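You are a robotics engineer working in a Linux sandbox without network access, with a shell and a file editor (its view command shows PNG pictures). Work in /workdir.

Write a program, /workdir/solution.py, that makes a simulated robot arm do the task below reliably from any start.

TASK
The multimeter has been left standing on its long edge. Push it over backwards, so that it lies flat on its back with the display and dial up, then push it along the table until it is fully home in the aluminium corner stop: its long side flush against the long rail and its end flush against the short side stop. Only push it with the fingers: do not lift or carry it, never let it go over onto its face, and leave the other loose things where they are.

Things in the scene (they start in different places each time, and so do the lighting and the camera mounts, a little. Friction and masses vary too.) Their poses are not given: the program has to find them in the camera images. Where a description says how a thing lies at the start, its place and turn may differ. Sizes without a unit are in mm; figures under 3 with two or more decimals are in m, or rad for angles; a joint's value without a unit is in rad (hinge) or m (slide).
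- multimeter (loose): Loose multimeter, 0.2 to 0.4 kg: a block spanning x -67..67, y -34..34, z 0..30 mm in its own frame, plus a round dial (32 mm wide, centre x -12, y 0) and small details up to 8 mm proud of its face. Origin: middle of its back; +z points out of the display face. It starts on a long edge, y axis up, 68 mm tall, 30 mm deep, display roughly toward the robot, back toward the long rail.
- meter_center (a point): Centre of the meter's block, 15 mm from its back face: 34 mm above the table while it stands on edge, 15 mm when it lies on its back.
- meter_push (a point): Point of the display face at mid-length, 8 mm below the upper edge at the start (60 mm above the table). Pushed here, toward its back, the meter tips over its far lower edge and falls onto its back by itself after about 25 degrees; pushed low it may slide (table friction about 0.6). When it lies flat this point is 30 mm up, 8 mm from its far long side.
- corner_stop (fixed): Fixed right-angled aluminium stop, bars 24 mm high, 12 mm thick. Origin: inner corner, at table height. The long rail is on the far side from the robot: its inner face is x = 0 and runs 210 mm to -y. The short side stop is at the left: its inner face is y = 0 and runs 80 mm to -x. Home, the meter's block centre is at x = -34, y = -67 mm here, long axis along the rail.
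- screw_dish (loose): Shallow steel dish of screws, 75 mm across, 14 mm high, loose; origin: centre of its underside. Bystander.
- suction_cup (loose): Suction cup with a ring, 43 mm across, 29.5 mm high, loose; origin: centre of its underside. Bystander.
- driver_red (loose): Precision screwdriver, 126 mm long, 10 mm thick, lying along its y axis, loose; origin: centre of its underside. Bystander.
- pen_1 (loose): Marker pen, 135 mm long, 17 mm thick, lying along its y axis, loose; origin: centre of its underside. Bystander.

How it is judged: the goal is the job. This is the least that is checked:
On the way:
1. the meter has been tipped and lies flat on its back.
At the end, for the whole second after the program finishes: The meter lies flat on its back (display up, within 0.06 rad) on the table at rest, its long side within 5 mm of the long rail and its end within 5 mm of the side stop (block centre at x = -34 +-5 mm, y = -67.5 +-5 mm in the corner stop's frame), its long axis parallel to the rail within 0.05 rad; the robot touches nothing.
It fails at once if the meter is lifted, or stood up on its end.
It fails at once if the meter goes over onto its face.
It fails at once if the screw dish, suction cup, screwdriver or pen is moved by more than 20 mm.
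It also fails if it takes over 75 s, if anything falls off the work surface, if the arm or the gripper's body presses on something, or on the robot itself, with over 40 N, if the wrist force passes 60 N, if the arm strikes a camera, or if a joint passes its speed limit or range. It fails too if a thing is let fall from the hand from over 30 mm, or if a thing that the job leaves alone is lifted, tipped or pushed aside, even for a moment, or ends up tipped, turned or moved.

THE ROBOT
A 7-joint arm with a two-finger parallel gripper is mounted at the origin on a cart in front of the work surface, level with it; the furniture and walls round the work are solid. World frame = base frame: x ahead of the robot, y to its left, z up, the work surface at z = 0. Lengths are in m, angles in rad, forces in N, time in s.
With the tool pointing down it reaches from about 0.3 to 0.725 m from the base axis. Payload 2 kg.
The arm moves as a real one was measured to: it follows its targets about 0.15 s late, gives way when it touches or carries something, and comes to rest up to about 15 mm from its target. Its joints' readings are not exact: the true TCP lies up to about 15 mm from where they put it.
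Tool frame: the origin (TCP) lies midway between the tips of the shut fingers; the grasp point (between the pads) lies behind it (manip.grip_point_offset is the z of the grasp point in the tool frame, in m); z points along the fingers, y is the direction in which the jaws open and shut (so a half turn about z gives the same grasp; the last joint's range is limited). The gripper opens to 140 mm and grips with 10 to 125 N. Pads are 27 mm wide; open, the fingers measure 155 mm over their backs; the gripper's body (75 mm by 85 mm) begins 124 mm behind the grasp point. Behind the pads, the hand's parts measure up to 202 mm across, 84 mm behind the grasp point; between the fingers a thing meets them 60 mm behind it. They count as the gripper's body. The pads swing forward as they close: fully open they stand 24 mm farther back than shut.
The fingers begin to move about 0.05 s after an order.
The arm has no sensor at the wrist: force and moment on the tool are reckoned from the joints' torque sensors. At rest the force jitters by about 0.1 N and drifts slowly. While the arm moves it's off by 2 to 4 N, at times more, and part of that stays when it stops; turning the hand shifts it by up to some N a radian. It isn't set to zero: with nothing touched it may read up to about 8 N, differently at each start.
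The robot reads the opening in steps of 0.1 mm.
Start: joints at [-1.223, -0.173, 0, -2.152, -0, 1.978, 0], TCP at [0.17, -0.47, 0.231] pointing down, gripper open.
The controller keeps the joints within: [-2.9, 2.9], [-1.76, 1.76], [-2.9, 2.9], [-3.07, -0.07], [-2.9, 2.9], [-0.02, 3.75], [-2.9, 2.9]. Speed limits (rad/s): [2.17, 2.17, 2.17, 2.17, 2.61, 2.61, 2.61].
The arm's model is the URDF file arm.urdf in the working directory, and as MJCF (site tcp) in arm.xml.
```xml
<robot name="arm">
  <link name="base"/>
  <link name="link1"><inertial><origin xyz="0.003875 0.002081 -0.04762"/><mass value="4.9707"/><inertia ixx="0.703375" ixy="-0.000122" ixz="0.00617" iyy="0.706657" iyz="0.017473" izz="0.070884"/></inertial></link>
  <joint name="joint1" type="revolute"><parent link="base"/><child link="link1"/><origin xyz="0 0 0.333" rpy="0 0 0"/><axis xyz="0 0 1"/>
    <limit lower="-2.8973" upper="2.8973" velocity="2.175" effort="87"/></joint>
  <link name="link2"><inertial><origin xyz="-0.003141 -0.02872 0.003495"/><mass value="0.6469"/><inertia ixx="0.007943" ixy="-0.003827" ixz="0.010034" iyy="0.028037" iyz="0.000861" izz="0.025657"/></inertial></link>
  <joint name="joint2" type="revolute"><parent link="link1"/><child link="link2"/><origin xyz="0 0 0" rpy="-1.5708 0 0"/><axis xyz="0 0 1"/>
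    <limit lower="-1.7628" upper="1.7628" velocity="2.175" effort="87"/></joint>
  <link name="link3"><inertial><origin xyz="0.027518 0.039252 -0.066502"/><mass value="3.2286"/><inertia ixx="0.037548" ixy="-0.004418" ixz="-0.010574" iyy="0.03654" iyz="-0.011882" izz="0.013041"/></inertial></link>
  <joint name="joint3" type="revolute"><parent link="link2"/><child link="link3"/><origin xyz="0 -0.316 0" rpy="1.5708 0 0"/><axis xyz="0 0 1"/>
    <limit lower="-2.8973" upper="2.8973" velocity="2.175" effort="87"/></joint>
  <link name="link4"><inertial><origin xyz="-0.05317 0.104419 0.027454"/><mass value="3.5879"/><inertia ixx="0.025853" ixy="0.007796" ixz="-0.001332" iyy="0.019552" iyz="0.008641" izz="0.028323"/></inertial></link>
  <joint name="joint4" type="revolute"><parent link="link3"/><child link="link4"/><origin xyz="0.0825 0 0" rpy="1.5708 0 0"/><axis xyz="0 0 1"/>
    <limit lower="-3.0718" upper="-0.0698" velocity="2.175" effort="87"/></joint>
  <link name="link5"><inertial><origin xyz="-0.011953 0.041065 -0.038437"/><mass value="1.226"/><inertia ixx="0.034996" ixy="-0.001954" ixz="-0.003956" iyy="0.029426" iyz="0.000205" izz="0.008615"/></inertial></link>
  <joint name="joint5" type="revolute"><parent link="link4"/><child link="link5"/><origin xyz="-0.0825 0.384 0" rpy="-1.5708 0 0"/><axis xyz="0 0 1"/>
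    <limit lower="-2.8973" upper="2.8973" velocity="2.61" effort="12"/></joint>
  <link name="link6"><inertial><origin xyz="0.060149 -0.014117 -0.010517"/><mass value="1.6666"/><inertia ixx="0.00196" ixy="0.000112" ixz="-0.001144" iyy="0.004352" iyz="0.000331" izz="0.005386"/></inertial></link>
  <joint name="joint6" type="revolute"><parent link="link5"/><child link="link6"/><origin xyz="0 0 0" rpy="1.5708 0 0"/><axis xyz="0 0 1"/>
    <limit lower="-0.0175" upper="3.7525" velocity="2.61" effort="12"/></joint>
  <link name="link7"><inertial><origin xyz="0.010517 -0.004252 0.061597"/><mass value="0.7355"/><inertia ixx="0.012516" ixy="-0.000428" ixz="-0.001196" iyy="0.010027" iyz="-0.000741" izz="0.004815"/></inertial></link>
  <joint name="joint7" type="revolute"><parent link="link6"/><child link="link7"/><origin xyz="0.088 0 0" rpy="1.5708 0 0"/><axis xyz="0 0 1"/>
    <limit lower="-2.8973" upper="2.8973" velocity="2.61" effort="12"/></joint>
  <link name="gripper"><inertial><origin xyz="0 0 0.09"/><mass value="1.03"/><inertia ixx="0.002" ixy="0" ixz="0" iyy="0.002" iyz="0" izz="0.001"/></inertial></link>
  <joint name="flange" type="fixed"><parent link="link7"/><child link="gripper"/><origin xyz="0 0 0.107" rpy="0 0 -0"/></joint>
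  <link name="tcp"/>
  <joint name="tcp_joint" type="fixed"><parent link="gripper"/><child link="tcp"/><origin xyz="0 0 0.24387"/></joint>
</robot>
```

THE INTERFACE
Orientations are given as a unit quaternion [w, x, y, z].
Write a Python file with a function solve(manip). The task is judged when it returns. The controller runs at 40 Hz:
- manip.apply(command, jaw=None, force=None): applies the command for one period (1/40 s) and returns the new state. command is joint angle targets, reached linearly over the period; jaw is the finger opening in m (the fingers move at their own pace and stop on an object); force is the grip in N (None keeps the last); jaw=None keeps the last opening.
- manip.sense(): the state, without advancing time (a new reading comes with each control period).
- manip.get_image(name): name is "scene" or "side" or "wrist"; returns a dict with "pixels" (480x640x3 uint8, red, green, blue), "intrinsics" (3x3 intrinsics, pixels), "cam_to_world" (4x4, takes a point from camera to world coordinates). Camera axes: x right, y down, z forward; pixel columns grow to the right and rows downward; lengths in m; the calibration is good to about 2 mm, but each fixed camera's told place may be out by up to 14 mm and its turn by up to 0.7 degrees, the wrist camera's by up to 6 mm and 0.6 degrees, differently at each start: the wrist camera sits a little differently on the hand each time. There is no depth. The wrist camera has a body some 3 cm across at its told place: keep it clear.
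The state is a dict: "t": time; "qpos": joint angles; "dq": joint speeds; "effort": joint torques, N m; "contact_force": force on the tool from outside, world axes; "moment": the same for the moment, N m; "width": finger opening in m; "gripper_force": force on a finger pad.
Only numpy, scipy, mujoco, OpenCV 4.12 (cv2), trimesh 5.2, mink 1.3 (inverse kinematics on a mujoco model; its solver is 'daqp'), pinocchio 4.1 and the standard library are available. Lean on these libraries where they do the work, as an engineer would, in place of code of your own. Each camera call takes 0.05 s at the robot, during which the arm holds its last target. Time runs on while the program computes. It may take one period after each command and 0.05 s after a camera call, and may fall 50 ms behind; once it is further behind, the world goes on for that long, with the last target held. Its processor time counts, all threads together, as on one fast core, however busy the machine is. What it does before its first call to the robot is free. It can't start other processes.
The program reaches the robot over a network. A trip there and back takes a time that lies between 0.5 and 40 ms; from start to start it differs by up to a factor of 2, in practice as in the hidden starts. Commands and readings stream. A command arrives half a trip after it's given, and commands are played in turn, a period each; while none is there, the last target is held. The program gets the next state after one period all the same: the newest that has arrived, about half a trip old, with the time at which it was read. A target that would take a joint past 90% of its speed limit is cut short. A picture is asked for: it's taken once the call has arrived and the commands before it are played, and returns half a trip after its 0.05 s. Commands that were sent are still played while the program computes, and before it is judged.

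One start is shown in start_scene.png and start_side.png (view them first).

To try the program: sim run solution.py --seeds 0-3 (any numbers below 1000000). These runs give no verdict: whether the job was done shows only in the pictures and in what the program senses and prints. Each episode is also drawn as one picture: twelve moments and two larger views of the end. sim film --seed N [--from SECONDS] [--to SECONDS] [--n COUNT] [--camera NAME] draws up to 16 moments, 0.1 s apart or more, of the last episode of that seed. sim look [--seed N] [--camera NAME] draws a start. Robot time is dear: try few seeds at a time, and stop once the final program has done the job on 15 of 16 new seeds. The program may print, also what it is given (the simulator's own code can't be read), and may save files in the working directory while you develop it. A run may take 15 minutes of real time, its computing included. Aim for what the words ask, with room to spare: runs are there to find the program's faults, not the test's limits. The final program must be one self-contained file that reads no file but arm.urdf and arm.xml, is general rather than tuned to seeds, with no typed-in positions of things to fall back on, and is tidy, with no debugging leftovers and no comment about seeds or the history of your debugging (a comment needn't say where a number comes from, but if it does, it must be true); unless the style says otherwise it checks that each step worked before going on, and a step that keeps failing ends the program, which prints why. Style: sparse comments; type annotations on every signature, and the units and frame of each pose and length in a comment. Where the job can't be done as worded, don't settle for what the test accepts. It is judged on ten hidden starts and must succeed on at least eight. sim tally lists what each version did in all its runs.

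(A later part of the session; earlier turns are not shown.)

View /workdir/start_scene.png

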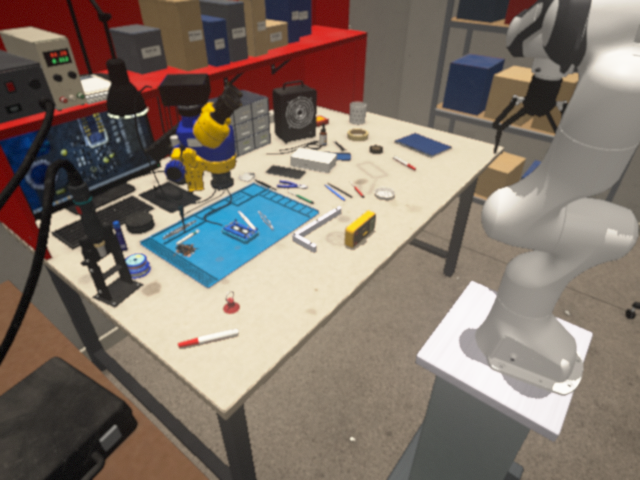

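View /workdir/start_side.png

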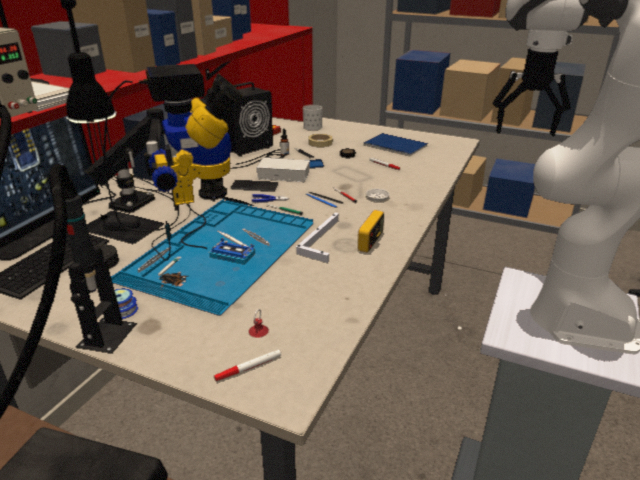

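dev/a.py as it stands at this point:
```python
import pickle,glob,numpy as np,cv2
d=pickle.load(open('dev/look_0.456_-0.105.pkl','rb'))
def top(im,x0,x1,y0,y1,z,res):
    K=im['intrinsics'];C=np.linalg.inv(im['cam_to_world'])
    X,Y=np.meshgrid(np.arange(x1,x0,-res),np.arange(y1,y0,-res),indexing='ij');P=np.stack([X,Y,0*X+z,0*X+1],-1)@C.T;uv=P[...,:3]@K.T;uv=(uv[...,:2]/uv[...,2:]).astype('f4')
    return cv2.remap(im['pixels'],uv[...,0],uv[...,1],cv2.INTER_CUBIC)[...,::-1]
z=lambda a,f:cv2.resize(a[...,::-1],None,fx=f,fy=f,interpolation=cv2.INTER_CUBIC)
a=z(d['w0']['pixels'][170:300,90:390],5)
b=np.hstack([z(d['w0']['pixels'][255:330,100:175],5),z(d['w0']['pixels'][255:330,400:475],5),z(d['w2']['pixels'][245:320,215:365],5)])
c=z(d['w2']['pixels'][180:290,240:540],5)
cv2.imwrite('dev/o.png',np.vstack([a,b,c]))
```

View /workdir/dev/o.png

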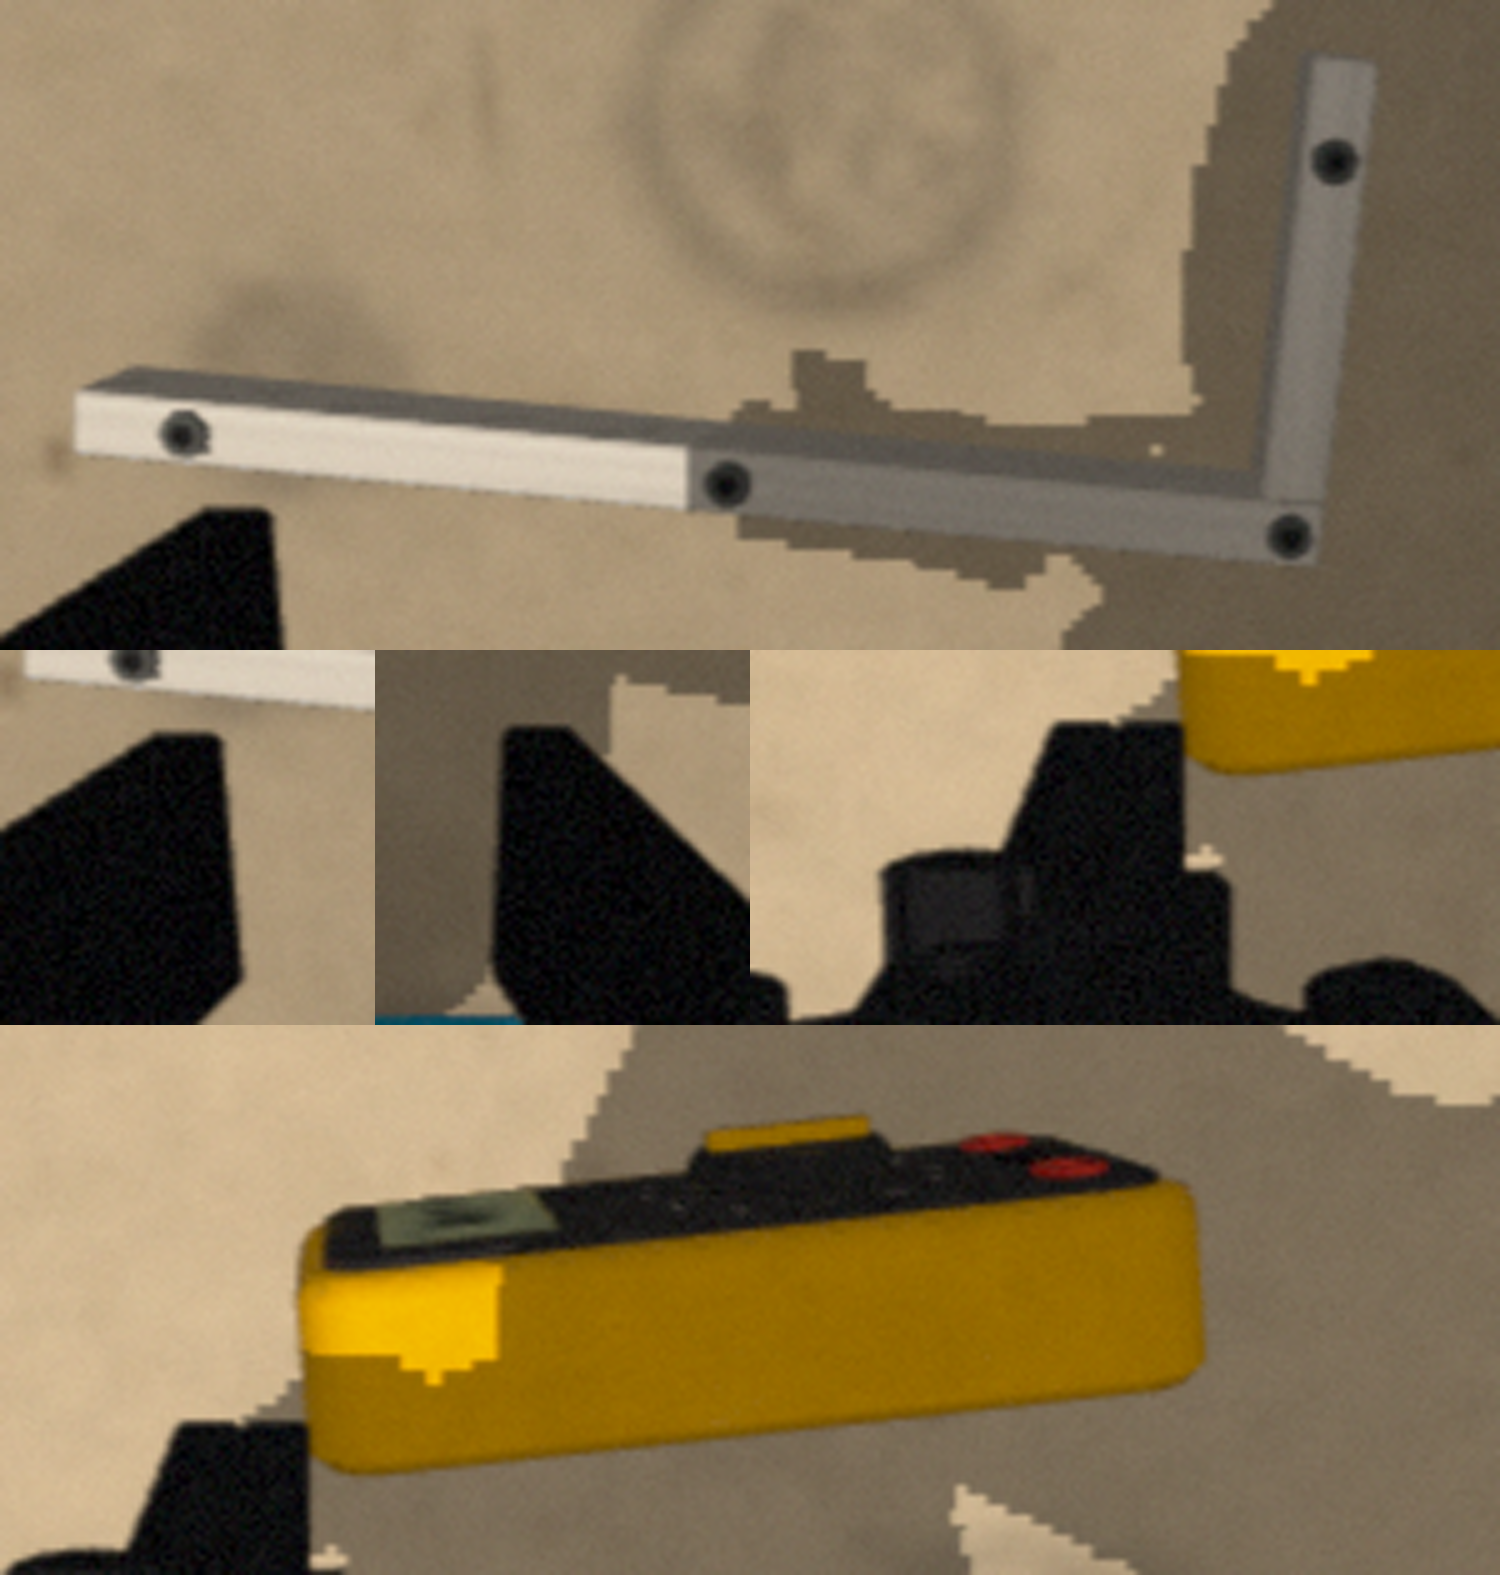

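```bash
cd /workdir; cat > solution.py <<'E'
"""Tip the multimeter onto its back and push it home into the corner stop.

Lengths are in m, angles in rad, forces in N and times in s. "World" is the robot's base
frame as the joint readings put it.
"""
from collections import deque
from dataclasses import dataclass
from itertools import permutations, product
from typing import Any, Callable

import cv2
import mink
import mujoco
import numpy as np
from scipy.optimize import least_squares

PERIOD = 1 / 40
LAG_PERIODS = 7
TIME_LIMIT = 75.0
PUSH_AND_LOOK_TIME = 11.0

# Meter block, m; EDGE_RADIUS is the rounding of its edges.
LENGTH, WIDTH, DEPTH, EDGE_RADIUS = 0.134, 0.068, 0.030, 0.005
DIAL_HEIGHT = 0.008
# Stop frame, m: the screw heads on top of the bars, and the reach of the side stop along -x.
SCREWS = np.array([[0.006, 0.006, 0.025], [0.006, -0.190, 0.025],
                   [0.006, -0.092, 0.025], [-0.060, 0.006, 0.025]])
SIDE_STOP_LENGTH = 0.080

# Tool frame, m: pad sizes, and the inner tip corners nearest the camera with the jaws fully open.
PAD_HALF_WIDTH, PAD_THICKNESS = 0.0135, 0.0075
OPEN, SPREAD, SHUT = 0.140, 0.080, 0.0
OPEN_SETBACK = 0.024
OPEN_TIPS = np.array([[-PAD_HALF_WIDTH, OPEN / 2, -OPEN_SETBACK],
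                      [-PAD_HALF_WIDTH, -OPEN / 2, -OPEN_SETBACK]])

# Heights of the fingertips above the table, m.
LOOK_HEIGHT, TRAVEL_HEIGHT, TIP_HEIGHT, SLIDE_HEIGHT = 0.20, 0.10, 0.058, 0.011
STANDOFF = 0.012  # m between the fingers and the meter before a push
OVERTRAVEL = 0.003  # m past the expected contact with the stop
CONTACT_FORCE = 8.0
HOME_GAP, HOME_TURN = 0.002, 0.02  # m and rad, in the stop frame


class Failure(Exception):
    """A step that cannot be completed."""


def turn(yaw: float) -> np.ndarray:
    c, s = np.cos(yaw), np.sin(yaw)
    return np.array([[c, -s, 0.0], [s, c, 0.0], [0.0, 0.0, 1.0]])


def ease(u: float) -> float:
    return u * u * (3 - 2 * u)


@dataclass
class Frame:
    """An upright frame: origin (m) and yaw (rad) in its parent, the world unless stated."""
    origin: np.ndarray
    yaw: float

    def place(self, points: Any) -> np.ndarray:
        """Points (m) in this frame -> parent frame."""
        return np.asarray(points) @ turn(self.yaw).T + self.origin

    def seen_from(self, other: "Frame") -> "Frame":
        return Frame((self.origin - other.origin) @ turn(other.yaw), self.yaw - other.yaw)


@dataclass
class Scene:
    """The meter's frame is on the table under its centre, y along it, x away from the robot."""
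    stop: Frame
    meter: Frame
    standing: bool

    def outline(self) -> np.ndarray:
        """Corners of the flat meter, m, stop frame."""
        corners = [(x * WIDTH / 2, y * LENGTH / 2, 0) for x, y in product((-1, 1), repeat=2)]
        return self.meter.seen_from(self.stop).place(corners)

    def errors(self) -> tuple[float, float, float]:
        """How far the flat meter is short of home along x and y (m), and its turn (rad); stop frame."""
        meter = self.meter.seen_from(self.stop)
        return -meter.origin[0] - WIDTH / 2, -meter.origin[1] - LENGTH / 2, meter.yaw


@dataclass
class Picture:
    pixels: np.ndarray
    intrinsics: np.ndarray
    pose: np.ndarray  # camera to world, m

    def project(self, points: np.ndarray) -> np.ndarray:
        """World points (m) -> pixels."""
        rays = (points - self.pose[:3, 3]) @ self.pose[:3, :3] @ self.intrinsics.T
        return rays[..., :2] / rays[..., 2:]

    def onto_level(self, uv: np.ndarray, height: float) -> np.ndarray:
        """Pixels -> world points (m) at the given world z (m)."""
        rays = np.c_[uv, np.ones(len(uv))] @ np.linalg.inv(self.intrinsics).T @ self.pose[:3, :3].T
        return self.pose[:3, 3] + rays * (height - self.pose[2, 3]) / rays[:, 2:]


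def yellow_blobs(picture: Picture, min_area: int) -> list[np.ndarray]:
    """Outlines (pixels) of the strongly yellow patches, largest first."""
    hsv = cv2.cvtColor(picture.pixels, cv2.COLOR_RGB2HSV)
    mask = cv2.inRange(hsv, (14, 175, 45), (35, 255, 255))
    mask = cv2.morphologyEx(mask, cv2.MORPH_CLOSE, np.ones((3, 3), np.uint8))
    contours, _ = cv2.findContours(mask, cv2.RETR_EXTERNAL, cv2.CHAIN_APPROX_NONE)
    hulls = sorted((cv2.convexHull(c) for c in contours), key=cv2.contourArea, reverse=True)
    return [h[:, 0].astype(float) for h in hulls if cv2.contourArea(h) >= min_area]


def spot_meter(picture: Picture) -> np.ndarray | None:
    """Rough world position (m) of the largest yellow thing within the arm's reach."""
    for hull in yellow_blobs(picture, 100):
        middle = (hull.min(axis=0) + hull.max(axis=0)) / 2
        point = picture.onto_level(middle[None], WIDTH / 2)[0]
        if point[0] > 0 and 0.3 < np.hypot(*point[:2]) < 0.725:
            return point
    return None


def find_screws(picture: Picture) -> np.ndarray:
    """Centres (pixels) of small round dark spots."""
    grey = cv2.cvtColor(picture.pixels, cv2.COLOR_RGB2GRAY).astype(np.float32)
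    level = np.log(cv2.GaussianBlur(grey, (0, 0), 0.8) + 10)
    dip = cv2.morphologyEx(level, cv2.MORPH_BLACKHAT, cv2.getStructuringElement(cv2.MORPH_ELLIPSE, (13, 13)))
    count, labels, stats, _ = cv2.connectedComponentsWithStats((dip > 0.5).astype(np.uint8))
    centres = []
    for label in range(1, count):
        u, v, w, h, area = stats[label]
        if area >= 10 and max(w, h) <= min(14, 1.6 * min(w, h)):
            box = np.s_[v:v + h, u:u + w]
            m = cv2.moments(np.where(labels[box] == label, dip[box] - 0.5, 0).astype(np.float32))
            centres.append((u + m["m10"] / m["m00"], v + m["m01"] / m["m00"]))
    return np.array(centres).reshape(-1, 2)


def find_stop(picture: Picture) -> Frame | None:
    """The stop's frame from its four screws; their spacing also gives the table's height."""
    spots = find_screws(picture)
    points = picture.onto_level(spots, SCREWS[0, 2]) @ [1, 1j, 0]
    pattern = (SCREWS - SCREWS[0]) @ [1, 1j, 0]
    best, best_miss = None, 1.5  # pixels
    for i, j in permutations(range(len(points)), 2):
        similarity = (points[j] - points[i]) / pattern[1]
        if abs(abs(similarity) - 1) > 0.08:
            continue
        distances = np.abs((points[i] + similarity * pattern)[:, None] - points)
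        if distances.min(axis=1).max() > 0.004:
            continue
        matched = spots[distances.argmin(axis=1)]
        fit = least_squares(lambda p: (picture.project(Frame(p[:3], p[3]).place(SCREWS)) - matched).ravel(),
                            [points[i].real, points[i].imag, 0.0, np.angle(similarity)])
        if np.abs(fit.fun).max() < best_miss:
            best, best_miss = Frame(fit.x[:3], fit.x[3]), np.abs(fit.fun).max()
    return best


def fit_block(picture: Picture, hull: np.ndarray, table: float, standing: bool) -> tuple[Frame, float]:
    """Fit the meter, on a table at world z `table` (m), to an outline; also the rms miss in pixels."""
    size = np.array([DEPTH, LENGTH, WIDTH] if standing else [WIDTH, LENGTH, DEPTH])
    core = np.array(list(product((-1, 1), repeat=3))) * (size / 2 - EDGE_RADIUS) + [0, 0, size[2] / 2]
    angles = np.linspace(0, 2 * np.pi, 72, endpoint=False)
    directions = np.array([np.cos(angles), np.sin(angles)])
    extent = (hull @ directions).max(axis=0) + 0.5

    def misses(p: np.ndarray) -> np.ndarray:
        corners = Frame(np.array([p[0], p[1], table]), p[2]).place(core)
        radii = EDGE_RADIUS * picture.intrinsics[0, 0] / ((corners - picture.pose[:3, 3]) @ picture.pose[:3, 2])
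        return (picture.project(corners) @ directions + radii[:, None]).max(axis=0) - extent

    outline = picture.onto_level(hull, table + size[2] / 2)[:, :2]
    centre, (a, b), degrees = cv2.minAreaRect(outline.astype(np.float32))
    yaw = np.radians(degrees + (90 if a > b else 0))
    fit = least_squares(misses, [*centre, (yaw + np.pi / 2) % np.pi - np.pi / 2], loss="soft_l1")
    return Frame(np.array([*fit.x[:2], table]), fit.x[2]), float(np.sqrt(np.mean(fit.fun ** 2)))


def read_scene(picture: Picture) -> Scene | None:
    stop = find_stop(picture)
    if stop is None:
        return None
    for hull in yellow_blobs(picture, 2000):
        fits = {standing: fit_block(picture, hull, stop.origin[2], standing) for standing in (True, False)}
        standing = fits[True][1] < fits[False][1]
        meter, miss = fits[standing]
        if miss < 2.5:
            return Scene(stop, meter, standing)
    return None


def shows_face(picture: Picture, meter: Frame) -> bool:
    """Whether the top of the flat meter is its dark front panel rather than its yellow back."""
    grid = [(x, y, DEPTH) for x in np.linspace(-0.02, 0.02, 7) for y in np.linspace(-0.05, 0.05, 15)]
    u, v = picture.project(meter.place(grid)).round().astype(int).T
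    hsv = cv2.cvtColor(picture.pixels, cv2.COLOR_RGB2HSV)[v, u]
    return bool(np.mean((hsv[:, 1] > 175) & (hsv[:, 2] > 45)) < 0.5)


def mount_error(picture: Picture, backlit: np.ndarray, tips: np.ndarray) -> np.ndarray | None:
    """Shift (m, camera frame) that lines the open fingertips up with their world positions `tips` (m).

    `backlit` is a grey picture in which only the hand is dark.
    """
    zoom, half = 4, 26
    corners = []
    for expected, inward in zip(picture.project(tips), (1, -1)):
        u0, v0 = expected.round().astype(int) - half
        window = cv2.resize(backlit[v0:v0 + 2 * half, u0:u0 + 2 * half], None, fx=zoom, fy=zoom,
                            interpolation=cv2.INTER_CUBIC)
        dark = window < np.mean(np.percentile(window, (3, 60)))
        _, labels = cv2.connectedComponents(dark.astype(np.uint8))
        touching = labels[-1][labels[-1] > 0]
        if not len(touching):
            return None
        v, u = np.nonzero(labels == np.bincount(touching).argmax())
        edge = inward * (inward * u[v < v.min() + 4 * zoom]).max()
        corners.append((np.array([edge + 0.5 + inward / 2, v.min()]) / zoom) - 0.5 + (u0, v0))
    fit = least_squares(lambda s: (picture.project(tips - picture.pose[:3, :3] @ s) - corners).ravel(), np.zeros(3))
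    return fit.x if np.linalg.norm(fit.x) < 0.015 and np.abs(fit.fun).max() < 3 else None


class Arm:
    """Moves the TCP (m, world) with the fingers pointing down; yaw (rad) is that of the tool's x axis."""

    def __init__(self, manip: Any) -> None:
        model = mujoco.MjModel.from_xml_path("arm.xml")
        self.manip = manip
        self.plan, self.measured = mink.Configuration(model), mink.Configuration(model)
        self.task = mink.FrameTask("tcp", "site", position_cost=1.0, orientation_cost=0.5)
        self.elbow = mink.PostureTask(model, cost=np.array([0, 0, 0.05, 0, 0, 0, 0]))
        self.elbow.set_target(np.zeros(7))
        self.limits = [mink.ConfigurationLimit(model, min_distance_from_limits=0.05),
                       mink.VelocityLimit(model, {f"joint{i}": 1.4 for i in range(1, 8)})]
        self.state = manip.sense()
        self.plan.update(self.state["qpos"])
        tool = self.tool()
        self.point, self.yaw, self.jaw = tool[:3, 3], float(np.arctan2(tool[1, 0], tool[0, 0])), OPEN
        self.sent = deque([self.plan.q] * LAG_PERIODS, maxlen=LAG_PERIODS)
        self.forces = deque([self.state["contact_force"]], maxlen=6)
        self.trim = np.zeros(7)

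    def tool(self) -> np.ndarray:
        """Measured tool-to-world transform, m."""
        self.measured.update(self.state["qpos"])
        return self.measured.get_transform_frame_to_world("tcp", "site").as_matrix()

    def step(self, point: np.ndarray, yaw: float, trimming: bool = True) -> None:
        self.point, self.yaw = point, yaw
        rotation = mink.SO3.from_matrix(turn(yaw) @ np.diag([1.0, -1.0, -1.0]))
        self.task.set_target(mink.SE3.from_rotation_and_translation(rotation, point))
        velocity = mink.solve_ik(self.plan, [self.task, self.elbow], PERIOD, "daqp", damping=1e-5, limits=self.limits)
        self.plan.integrate_inplace(velocity, PERIOD)
        self.sent.append(self.plan.q)
        if trimming:  # integral action against joint friction and sag
            self.trim = np.clip(self.trim + 2.0 * PERIOD * (self.sent[0] - self.state["qpos"]), -0.03, 0.03)
        self.state = self.manip.apply(self.plan.q + self.trim, jaw=self.jaw)
        self.forces.append(self.state["contact_force"])

    def hold(self, duration: float, trimming: bool = True) -> None:
        for _ in range(round(duration / PERIOD)):
            self.step(self.point, self.yaw, trimming)

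    def follow(self, path: Callable[[float], np.ndarray], yaw: float, duration: float,
               guard: np.ndarray | None = None, dwell: float = 0.0) -> bool:
        """Trace path(0..1), then dwell; False if cut short by resistance along the world direction `guard`."""
        start_yaw, rest = self.yaw, np.mean(self.forces, axis=0)
        steps = int(np.ceil(duration / PERIOD))
        for i in range(1, steps + round(dwell / PERIOD) + 1):
            u = ease(min(i / steps, 1.0))
            self.step(path(u), start_yaw + u * (yaw - start_yaw))
            if guard is not None and (rest - np.mean(self.forces, axis=0)) @ guard > CONTACT_FORCE:
                return False
        return True

    def move(self, point: np.ndarray, speed: float, yaw: float | None = None,
             guarded: bool = False, dwell: float = 0.0) -> bool:
        """Straight move at a mean speed in m/s; False if a guarded move met resistance."""
        start, travel = self.point, point - self.point
        yaw = self.yaw if yaw is None else yaw
        distance = np.linalg.norm(travel)
        duration = max(distance / speed, abs(yaw - self.yaw) / 0.7, 0.5)
        return self.follow(lambda u: start + u * travel, yaw, duration, travel / distance if guarded else None, dwell)


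class Job:
    def __init__(self, manip: Any) -> None:
        self.arm = Arm(manip)
        self.manip = manip
        self.mount_shift = np.zeros(3)  # m, wrist camera frame

    def picture(self, name: str) -> Picture:
        image = self.manip.get_image(name)
        pose = np.array(image["cam_to_world"])
        if name == "wrist":
            pose[:3, 3] += pose[:3, :3] @ self.mount_shift
        return Picture(image["pixels"], image["intrinsics"], pose)

    def view(self, point: np.ndarray, yaw: float) -> Picture:
        """Wrist picture with the jaws open and the TCP at rest at `point` (m, world)."""
        self.arm.jaw = OPEN
        self.arm.move(point, 0.22, yaw)
        self.arm.hold(0.55, trimming=False)
        return self.picture("wrist")

    def first_look(self) -> Frame:
        """Bring the hand over the meter, calibrate the wrist camera, and return the viewpoint (world)."""
        sightings = [p for name in ("scene", "side") if (p := spot_meter(self.picture(name))) is not None]
        if not sightings:
            raise Failure("the fixed cameras do not show the meter")
        x, y, _ = np.mean(sightings, axis=0)
        viewpoint = Frame(np.array([x + 0.135, y + 0.04, LOOK_HEIGHT]), 0.0)
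        backlit = cv2.cvtColor(self.picture("wrist").pixels, cv2.COLOR_RGB2GRAY)
        for sideways in (0.0, 0.03, -0.03):
            picture = self.view(viewpoint.place([0, sideways, 0]), viewpoint.yaw)
            backlit = np.maximum(backlit, cv2.cvtColor(picture.pixels, cv2.COLOR_RGB2GRAY))
            tool = self.arm.tool()
            shift = mount_error(picture, backlit, OPEN_TIPS @ tool[:3, :3].T + tool[:3, 3])
            if shift is not None:
                self.mount_shift = shift
                return viewpoint
        raise Failure("the wrist camera cannot make out the fingertips")

    def look(self, viewpoint: Frame) -> Scene:
        """Find the meter and the stop from the viewpoint (world), or from near it."""
        for offset in ((0, 0, 0), (0.02, 0.03, 0.02), (-0.02, -0.03, 0.04), (0.04, -0.02, 0.05)):
            picture = self.view(viewpoint.place(offset), viewpoint.yaw)
            scene = read_scene(picture)
            if scene is None:
                continue
            if not scene.standing and not shows_face(picture, scene.meter):
                raise Failure("the meter lies on its face")
            return scene
        raise Failure("the wrist camera cannot make out the meter and the stop")

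    def lower(self, tips: np.ndarray, yaw: float, jaw: float, table: float) -> None:
        """Bring the fingertips down at `tips` (m, world), over a table at world z `table` (m)."""
        setback = OPEN_SETBACK * (jaw / OPEN) ** 2.4
        above = np.array([*tips[:2], table + TRAVEL_HEIGHT])
        self.arm.jaw = jaw
        self.arm.move(above, 0.16, yaw, dwell=0.35)
        if not self.arm.move(tips - [0, 0, setback], 0.07, guarded=True, dwell=0.4):
            self.arm.move(above, 0.1)
            raise Failure("the fingers met something on the way down")

    def withdraw(self, direction: np.ndarray, table: float) -> None:
        """Back off against the push direction (world), then rise clear of a table at world z `table` (m)."""
        back = np.array([*self.arm.tool()[:2, 3], self.arm.point[2]]) - STANDOFF * direction
        self.arm.move(back, 0.05, dwell=0.15)
        self.arm.move(np.array([*back[:2], table + TRAVEL_HEIGHT]), 0.14)

    def tip(self, scene: Scene) -> None:
        """Push the face high up, either side of the dial, along its arc about the far lower edge."""
        meter, table = scene.meter, scene.stop.origin[2]
        touch = -DEPTH / 2 - PAD_HALF_WIDTH
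        self.lower(meter.place([touch - DIAL_HEIGHT - STANDOFF, 0, TIP_HEIGHT]), meter.yaw, SPREAD, table)
        forward = turn(meter.yaw)[:, 0]
        self.arm.move(self.arm.point + (DIAL_HEIGHT + STANDOFF) * forward, 0.03, guarded=True)
        start = self.arm.point

        def arc(u: float) -> np.ndarray:
            c, s = np.cos(0.65 * u), np.sin(0.65 * u)
            return start + (DEPTH * (1 - c) + TIP_HEIGHT * s) * forward + [0, 0, DEPTH * s - TIP_HEIGHT * (1 - c)]

        self.arm.follow(arc, meter.yaw, 1.8, guard=forward, dwell=0.4)
        self.withdraw(forward, table)

    def slide(self, scene: Scene, start: tuple[float, float], end: tuple[float, float], jaw: float) -> None:
        """Push with the TCP from start to end (m, stop frame), or until the meter is held up."""
        stop, table = scene.stop, scene.stop.origin[2]
        self.lower(stop.place([*start, SLIDE_HEIGHT]), stop.yaw, jaw, table)
        travel = turn(stop.yaw) @ [end[0] - start[0], end[1] - start[1], 0]
        distance = np.linalg.norm(travel)
        origin = self.arm.point
        self.arm.follow(lambda u: origin + u * travel, stop.yaw, 0.7 + distance / 0.045,
                        guard=travel / distance, dwell=0.45)
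        self.withdraw(travel / distance, table)

    def push_to_rail(self, scene: Scene) -> None:
        """Spread fingers on the near long side square the meter up as they push it."""
        meter = scene.meter.seen_from(scene.stop)
        reach = SPREAD / 2 + PAD_THICKNESS
        y = min(meter.origin[1], -LENGTH / 2)
        near_side = meter.origin[0] - WIDTH / 2 / np.cos(meter.yaw) - reach * abs(np.tan(meter.yaw))
        self.slide(scene, (near_side - STANDOFF - PAD_HALF_WIDTH, y), (OVERTRAVEL - WIDTH - PAD_HALF_WIDTH, y), SPREAD)

    def push_to_side_stop(self, scene: Scene) -> None:
        """Shut fingers push the end, off centre so that the meter's nose hugs the rail."""
        x = scene.meter.seen_from(scene.stop).origin[0] - 0.004
        end_face = scene.outline()[:, 1].min()
        self.slide(scene, (x, end_face - STANDOFF - PAD_THICKNESS),
                   (x + 0.002, OVERTRAVEL - LENGTH - PAD_THICKNESS), SHUT)

    def run(self) -> None:
        scene = self.look(self.first_look())
        viewpoint = Frame(scene.stop.place([0.03, -0.10, LOOK_HEIGHT]), scene.stop.yaw)
        tips = 0
        while True:
            to_rail, to_side, skew = scene.errors()
            on_rail = to_rail < HOME_GAP and abs(skew) < HOME_TURN
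            report = f"{to_rail * 1e3:.1f} mm from the rail, {to_side * 1e3:.1f} mm from the side stop, turned {skew:.3f} rad"
            if not scene.standing and on_rail and to_side < HOME_GAP:
                print(f"The meter is home: {report}.")
                return
            if self.arm.state["t"] > TIME_LIMIT - PUSH_AND_LOOK_TIME:
                raise Failure(f"no time for another push; the meter is {report}")
            if scene.standing:
                tips += 1
                if tips > 3:
                    raise Failure("the meter does not tip over")
                self.tip(scene)
            elif on_rail or (to_side > 0.01 and to_rail < 0.005 and abs(skew) < 0.06):
                self.push_to_side_stop(scene)
            else:
                self.push_to_rail(scene)
            scene = self.look(viewpoint)


def solve(manip: Any) -> None:
    try:
        Job(manip).run()
    except Failure as failure:
        print(f"Stopped: {failure}.")
E
cat > dev/a.py <<'E'
import sys;sys.path.insert(0,'.')
from solution import *
import solution as S, pickle,time
np.set_printoptions(precision=4,suppress=True,linewidth=200)
d=pickle.load(open('dev/look_0.456_-0.105.pkl','rb'))
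P=lambda i:Picture(i['pixels'],i['intrinsics'],i['cam_to_world'].copy())
print([spot_meter(P(d[n])) for n in('scene','side')])
class M:
    def __init__(s,q): s.q=q
    def sense(s): return {'qpos':s.q,'contact_force':np.zeros(3),'t':0}
    def apply(s,q,jaw): s.v=max(getattr(s,'v',0),np.abs(q-s.q).max()*40);s.q=q;return s.sense()
for k in (0,1):
    p=P(d[f'w{k}']);a=Arm(M(d[f's{k}']['qpos']));T=a.tool()
    sh=mount_error(p,np.maximum(*[cv2.cvtColor(d[f'w{j}']['pixels'],7) for j in (0,1)]),OPEN_TIPS@T[:3,:3].T+T[:3,3]);print('shift',sh)
    p.pose[:3,3]+=p.pose[:3,:3]@sh
    t=time.time();sc=read_scene(p);print(sc,time.time()-t,len(find_screws(p)))
    if sc:
        pts=p.onto_level(find_screws(p),sc.stop.origin[2]+.025);print((pts-sc.stop.origin)@turn(sc.stop.yaw)*1e3)
        for r in (.003,.005,.007):
            S.EDGE_RADIUS=r;print(r,fit_block(p,yellow_blobs(p,2000)[0],sc.stop.origin[2],True))
        S.EDGE_RADIUS=.005
        if k==0:
            X,Y=np.meshgrid(np.arange(-.1,.03,.0002),np.arange(-.23,.03,.0002),indexing='ij');uv=p.project(sc.stop.place(np.stack([X,Y,0*X+.024],-1))).astype('f4')
            im=cv2.remap(p.pixels,uv[...,0],uv[...,1],2)[...,::-1].copy()
            cv2.polylines(im,[np.array([[(y+230)*5,(x+100)*5] for x,y in[(0,0),(0,-210),(12,-210),(12,12),(-80,12),(-80,0)]])],True,(0,0,255));cv2.imwrite('dev/o.png',im)
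for tgt in ([.55,.2,.2],[.68,-.1,.24],[.36,0,.05]):
    m=M(np.array([-1.223,-.173,0,-2.152,0,1.978,0]));a=Arm(m);t=time.time();a.step.__func__.__defaults__=(False,)
    a.follow(lambda u,s=a.point:s+u*(np.array(tgt)-s),.3,2.5);print(a.plan.q,a.tool()[:3,3],m.v,(time.time()-t)/100)
E
python dev/a.py
```

View /workdir/dev/o.png

```text
[array([ 0.4578, -0.1434,  0.034 ]), array([ 0.4593, -0.1184,  0.034 ])]
shift [ 0.0031 -0.003  -0.0039]
None 0.011143684387207031 9
shift [ 0.0031 -0.003  -0.0039]
None 0.009546041488647461 10
[ 0.3488  0.1027  0.     -1.9057 -0.      2.0084  0.0488] [0.55 0.2  0.2 ] 1.2074570616681912 0.00011307001113891602
[-0.146   0.4295  0.     -1.3405 -0.      1.7699 -0.446 ] [ 0.68 -0.1   0.24] 0.8029506001505737 0.00010591745376586914
[-0.     -0.3298  0.     -2.8283 -0.      2.4985 -0.3   ] [ 0.36 -0.    0.05] 0.8614328453171805 0.00010644674301147462
```

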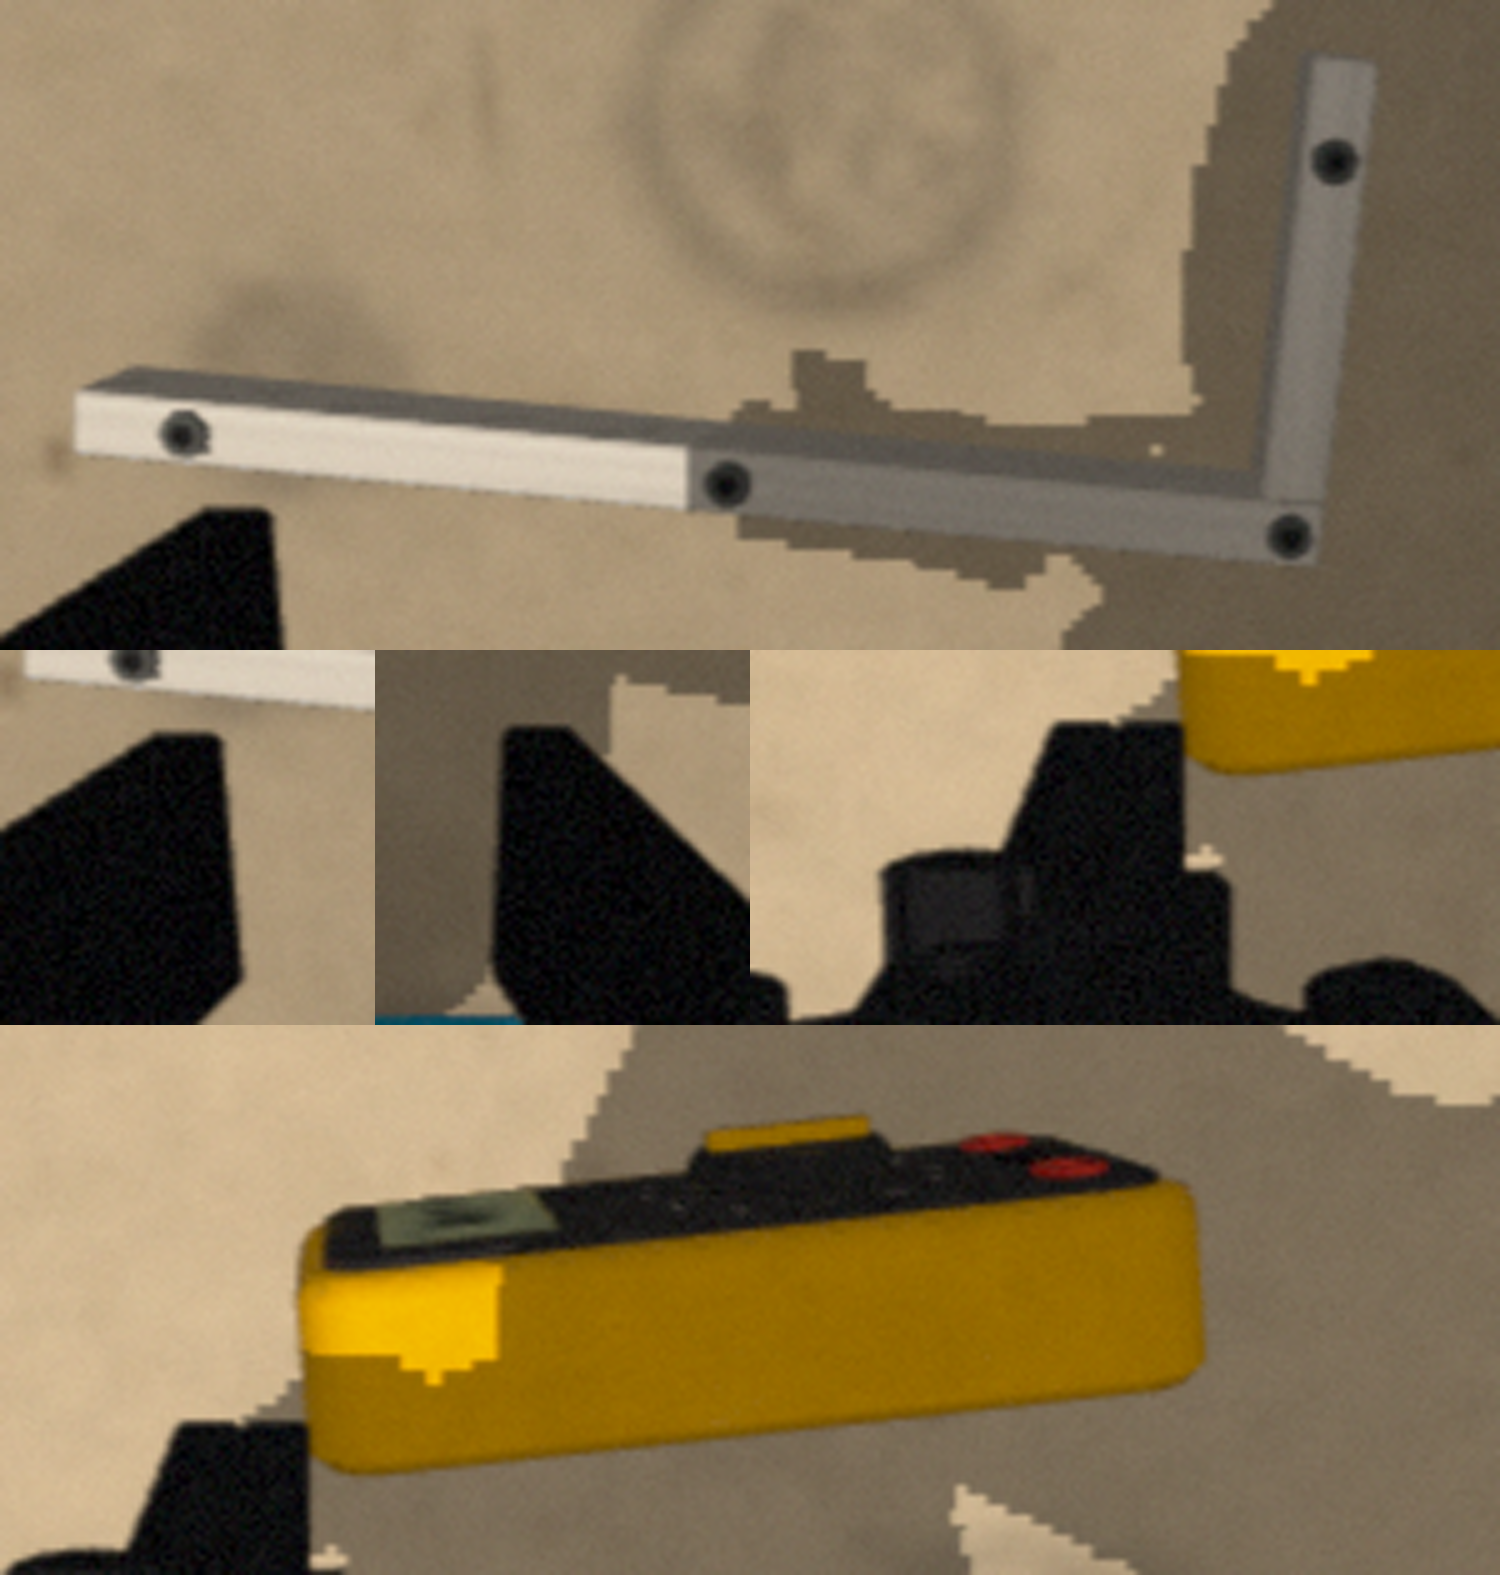

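```bash
cd /workdir; cat > dev/b.py <<'E'
import sys;sys.path.insert(0,'.')
from solution import *
import pickle
np.set_printoptions(precision=4,suppress=True,linewidth=200)
d=pickle.load(open('dev/look_0.456_-0.105.pkl','rb'))
P=lambda i:Picture(i['pixels'],i['intrinsics'],i['cam_to_world'].copy())
for k in (0,1):
  p=P(d[f'w{k}']);s=find_screws(p);print(np.c_[s,p.onto_level(s,.025)]);print(find_stop(p))
p=P(d['w0']);print(p.onto_level(np.array([[76,390],[74,453],[1316,565],[1377,62],[1310,55]])/5+[89.6,169.6],.024))
E
python dev/b.py
```

```text
[[356.5892 201.9695   0.5625  -0.0156   0.025 ]
 [126.3592 256.3677   0.6077  -0.2217   0.025 ]
 [235.0156 266.5583   0.6188  -0.1251   0.025 ]
 [427.7395 271.8694   0.6269   0.0487   0.025 ]
 [141.3509 273.4667   0.6237  -0.2099   0.025 ]
 [347.5735 277.0459   0.6304  -0.0238   0.025 ]
 [ 13.1271 309.9584   0.6561  -0.3306   0.025 ]
 [508.2926 415.8527   0.773    0.1317   0.025 ]
 [310.244  430.7199   0.7853  -0.0609   0.025 ]]
None
[[427.5888 272.1921   0.5424   0.0408   0.025 ]
 [141.3265 273.3776   0.5396  -0.196    0.025 ]
 [360.9848 296.7393   0.5627  -0.0143   0.025 ]
 [121.033  353.6994   0.6102  -0.22     0.025 ]
 [234.2313 362.3267   0.6198  -0.1234   0.025 ]
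 [351.4807 372.0172   0.6305  -0.0224   0.025 ]
 [107.6787 401.592    0.6549  -0.2362   0.025 ]
 [508.5974 416.4573   0.6754   0.1166   0.025 ]
 [310.1143 430.7785   0.6863  -0.0593   0.025 ]
 [176.3951 430.9528   0.6844  -0.1782   0.025 ]]
None
[[ 0.5995 -0.2406  0.024 ]
 [ 0.6111 -0.2422  0.024 ]
 [ 0.6361 -0.019   0.024 ]
 [ 0.5454 -0.0082  0.024 ]
 [ 0.544  -0.0199  0.024 ]]
```

```bash
cd /workdir; sed -i 's/\[0.006, -0.092, 0.025\], \[-0.060, 0.006, 0.025\]/[0.006, -0.095, 0.025], [-0.062, 0.006, 0.025]/' solution.py; python dev/a.py
```

View /workdir/dev/o.png

```text
[array([ 0.4578, -0.1434,  0.034 ]), array([ 0.4593, -0.1184,  0.034 ])]
shift [ 0.0031 -0.003  -0.0039]
Scene(stop=Frame(origin=array([ 0.6189, -0.0262,  0.0088]), yaw=np.float64(-0.1166992669843989)), meter=Frame(origin=array([ 0.4626, -0.1615,  0.0088]), yaw=np.float64(0.08262860377213217)), standing=True) 0.02276134490966797 9
[[ -61.7034    6.0503   25.    ]
 [   6.0824 -190.3321   25.    ]
 [   5.9136  -94.5602   25.    ]
 [  -6.0979   76.3523   25.    ]
 [  20.4261 -176.9198   25.    ]
 [   5.6733    5.8383   25.    ]
 [  65.9998 -291.2949   25.    ]
 [ 127.2952  174.2579   25.    ]
 [ 161.4227  -12.7115   25.    ]]
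0.003 (Frame(origin=array([ 0.4629, -0.1599,  0.0088]), yaw=np.float64(0.08483418756415927)), 3.2162987180106093)
0.005 (Frame(origin=array([ 0.4626, -0.1615,  0.0088]), yaw=np.float64(0.08262860377213217)), 1.7779235860483646)
0.007 (Frame(origin=array([ 0.4621, -0.1621,  0.0088]), yaw=np.float64(0.07890272428543653)), 1.2006099261966812)
shift [ 0.0031 -0.003  -0.0039]
Scene(stop=Frame(origin=array([ 0.6182, -0.0245,  0.008 ]), yaw=np.float64(-0.10604623778459833)), meter=Frame(origin=array([ 0.4625, -0.16  ,  0.008 ]), yaw=np.float64(0.08613216918451966)), standing=True) 0.017792224884033203 10
[[ -87.3296   58.2943   25.    ]
 [ -65.4373 -174.2007   25.    ]
 [ -61.6983    6.3757   25.    ]
 [   6.3436 -190.308    25.    ]
 [   5.6668  -94.6221   25.    ]
 [   5.6501    5.5135   25.    ]
 [  51.8103 -201.5675   25.    ]
 [  35.0865  146.4558   25.    ]
 [  64.2146  -24.8811   25.    ]
 [  74.7518 -141.6514   25.    ]]
0.003 (Frame(origin=array([ 0.4624, -0.1585,  0.008 ]), yaw=np.float64(0.08988355839021797)), 3.497389923227139)
0.005 (Frame(origin=array([ 0.4625, -0.16  ,  0.008 ]), yaw=np.float64(0.08613216918451966)), 1.9531692713293891)
0.007 (Frame(origin=array([ 0.4628, -0.1613,  0.008 ]), yaw=np.float64(0.08042016607147957)), 0.8395101991251913)
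[ 0.3488  0.1027  0.     -1.9057 -0.      2.0084  0.0488] [0.55 0.2  0.2 ] 1.2074570616681912 0.0001125955581665039
[-0.146   0.4295  0.     -1.3405 -0.      1.7699 -0.446 ] [ 0.68 -0.1   0.24] 0.8029506001505737 0.00011177539825439453
[-0.     -0.3298  0.     -2.8283 -0.      2.4985 -0.3   ] [ 0.36 -0.    0.05] 0.8614328453171805 0.0001102757453918457
```

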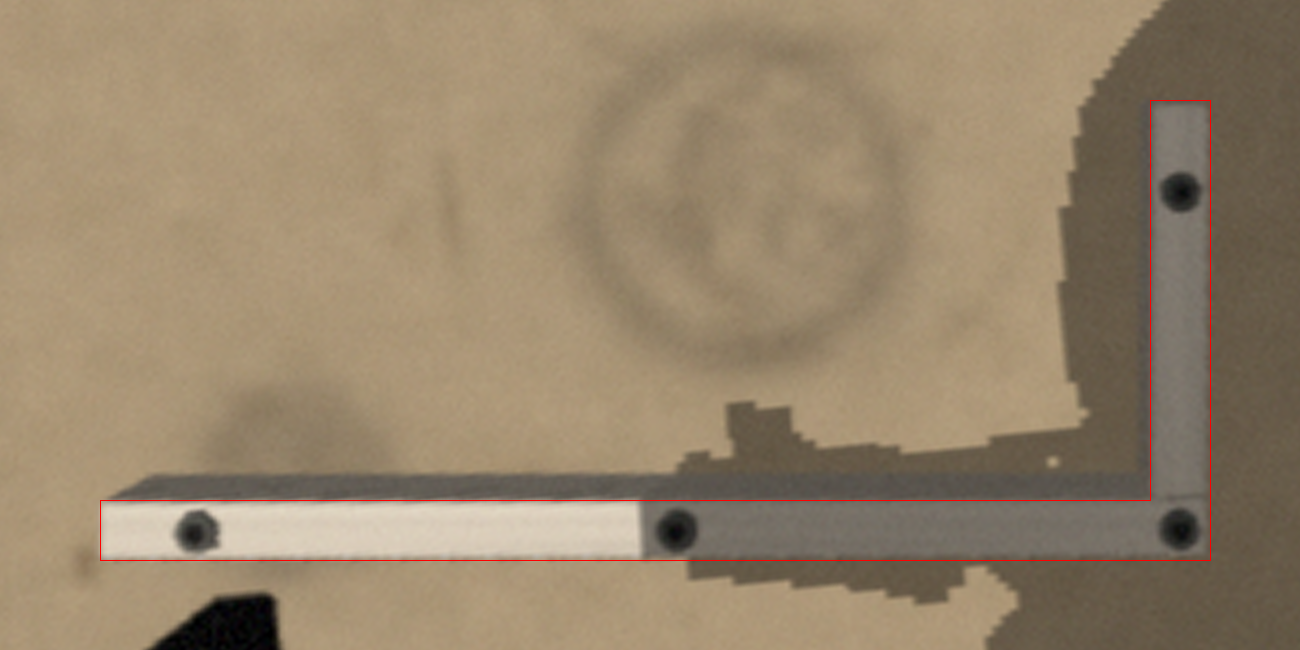

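```bash
cd /workdir; sed -i 's/0.134, 0.068, 0.030, 0.005/0.134, 0.068, 0.030, 0.007/' solution.py
cat > dev/wrap.py <<'E'

import pickle,time,sys
TOUCH=@T@
def solve(manip):
    np.set_printoptions(precision=4,suppress=True,linewidth=200)
    log=[];pics=[];tag=['']
    job=Job(manip);arm=job.arm
    st=Arm.step
    def step(s,p,y,trimming=True):
        st(s,p,y,trimming);log.append((tag[0],s.state['t'],p.copy(),s.tool(),s.state['contact_force'],s.trim.copy(),s.state['width'],y))
    Arm.step=step
    def wrap(n):
        f=getattr(Job,n)
        def g(s,*a):
            old=tag[0];tag[0]=n;r=f(s,*a);tag[0]=old
            if n=='picture': pics.append((a[0],r.pixels,r.intrinsics,r.pose,arm.state['t'],arm.tool()))
            if n=='look':
                m=r.meter.seen_from(r.stop);last[:]=[r];print(f"t={arm.state['t']:.1f} stop",r.stop.origin,round(r.stop.yaw,3),'meter',m.origin[:2]*1e3,round(m.yaw,3),r.standing)
            return r
        setattr(Job,n,g)
    last=[]
    for n in('picture','look','lower','withdraw','tip','push_to_rail','push_to_side_stop'): wrap(n)
    try: job.run()
    except Failure as e: print('Stopped',e)
    print('mount',job.mount_shift)
    if TOUCH and last:
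        s=last[0].stop;job.lower(s.place([-.13,-.12,.012]),s.yaw,0.,s.origin[2]);tag[0]='touch'
        arm.move(s.place([-.13,-.12,-.012]),.008,guarded=True);print('touch z - table',arm.tool()[2,3]-s.origin[2]);arm.move(arm.point+[0,0,.05],.05)
    name=f"{pics[0][3][0,3]:.4f}"; print(name)
    pickle.dump((log,pics),open(f'/workdir/dev/run_{name}.pkl','wb'))
E
mk(){ cat solution.py > dev/t.py; sed "s/@T@/$1/" dev/wrap.py >> dev/t.py; }; mk True; sim run dev/t.py --seeds 0,10
```

```text
seed 0: ran (73.0 s)
  peaks (forces smoothed over 0.04 s; joint_speed as a share of its limit): {'wrist_N': 8.67, 'joint_speed': 0.55}
  printed:
    t=4.6 stop [0.5652 0.0664 0.0069] 0.033 meter [-136.166  -136.7702] 0.127 True
    t=12.9 stop [0.5656 0.066  0.0052] 0.031 meter [ -87.4151 -131.9901] 0.123 False
    t=21.9 stop [0.5655 0.066  0.0053] 0.03 meter [ -34.0018 -133.179 ] -0.004 False
    t=30.5 stop [0.5655 0.0658 0.005 ] 0.03 meter [-35.4712 -70.4541] -0.003 False
    t=37.5 stop [0.5656 0.0658 0.005 ] 0.03 meter [-35.6919 -70.3467] -0.004 False
    t=44.5 stop [0.5656 0.0658 0.0051] 0.03 meter [-35.6256 -70.4391] -0.005 False
    t=51.5 stop [0.5656 0.0658 0.005 ] 0.03 meter [-35.7462 -70.2891] -0.005 False
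    t=58.5 stop [0.5656 0.0658 0.0051] 0.03 meter [-35.6174 -70.2635] -0.004 False
    t=65.5 stop [0.5656 0.0658 0.005 ] 0.03 meter [-35.7611 -70.2407] -0.006 False
    Stopped no time for another push; the meter is 1.8 mm from the rail, 3.2 mm from the side stop, turned -0.006 rad
    mount [-0.0025 -0.0044  0.0003]
    touch z - table -0.0006621722496142519
    -0.0372
seed 10: ran (73.39 s)
  peaks (forces smoothed over 0.04 s; joint_speed as a share of its limit): {'wrist_N': 7.29, 'joint_speed': 0.56}
  printed:
    t=4.4 stop [ 0.6189 -0.0274  0.007 ] -0.119 meter [-139.9543 -153.5661] 0.196 True
    t=12.8 stop [ 0.619  -0.0279  0.0054] -0.122 meter [ -91.506  -145.0841] 0.193 False
    t=22.1 stop [ 0.619  -0.0279  0.0055] -0.123 meter [ -33.9691 -148.1171] 0.002 False
    t=31.1 stop [ 0.6189 -0.028   0.0052] -0.122 meter [-34.8556 -70.216 ] -0.006 False
    t=38.0 stop [ 0.619  -0.028   0.0052] -0.122 meter [-34.8042 -70.1486] -0.006 False
    t=45.0 stop [ 0.619  -0.028   0.0052] -0.123 meter [-34.8635 -69.9048] -0.006 False
    t=52.0 stop [ 0.619  -0.028   0.0052] -0.123 meter [-34.906  -69.7709] -0.006 False
    t=58.9 stop [ 0.619  -0.028   0.0053] -0.122 meter [-34.8954 -69.7971] -0.008 False
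    t=65.9 stop [ 0.619  -0.028   0.0053] -0.123 meter [-34.918  -69.7466] -0.006 False
    Stopped no time for another push; the meter is 0.9 mm from the rail, 2.7 mm from the side stop, turned -0.006 rad
    mount [ 0.003  -0.003  -0.0037]
    touch z - table -0.0003651314931917126
    -0.0505
seed 0 drawn, picture: /workdir/pics/film_6_0.png
seed 10 drawn, picture: /workdir/pics/film_6_10.png
2 run
```

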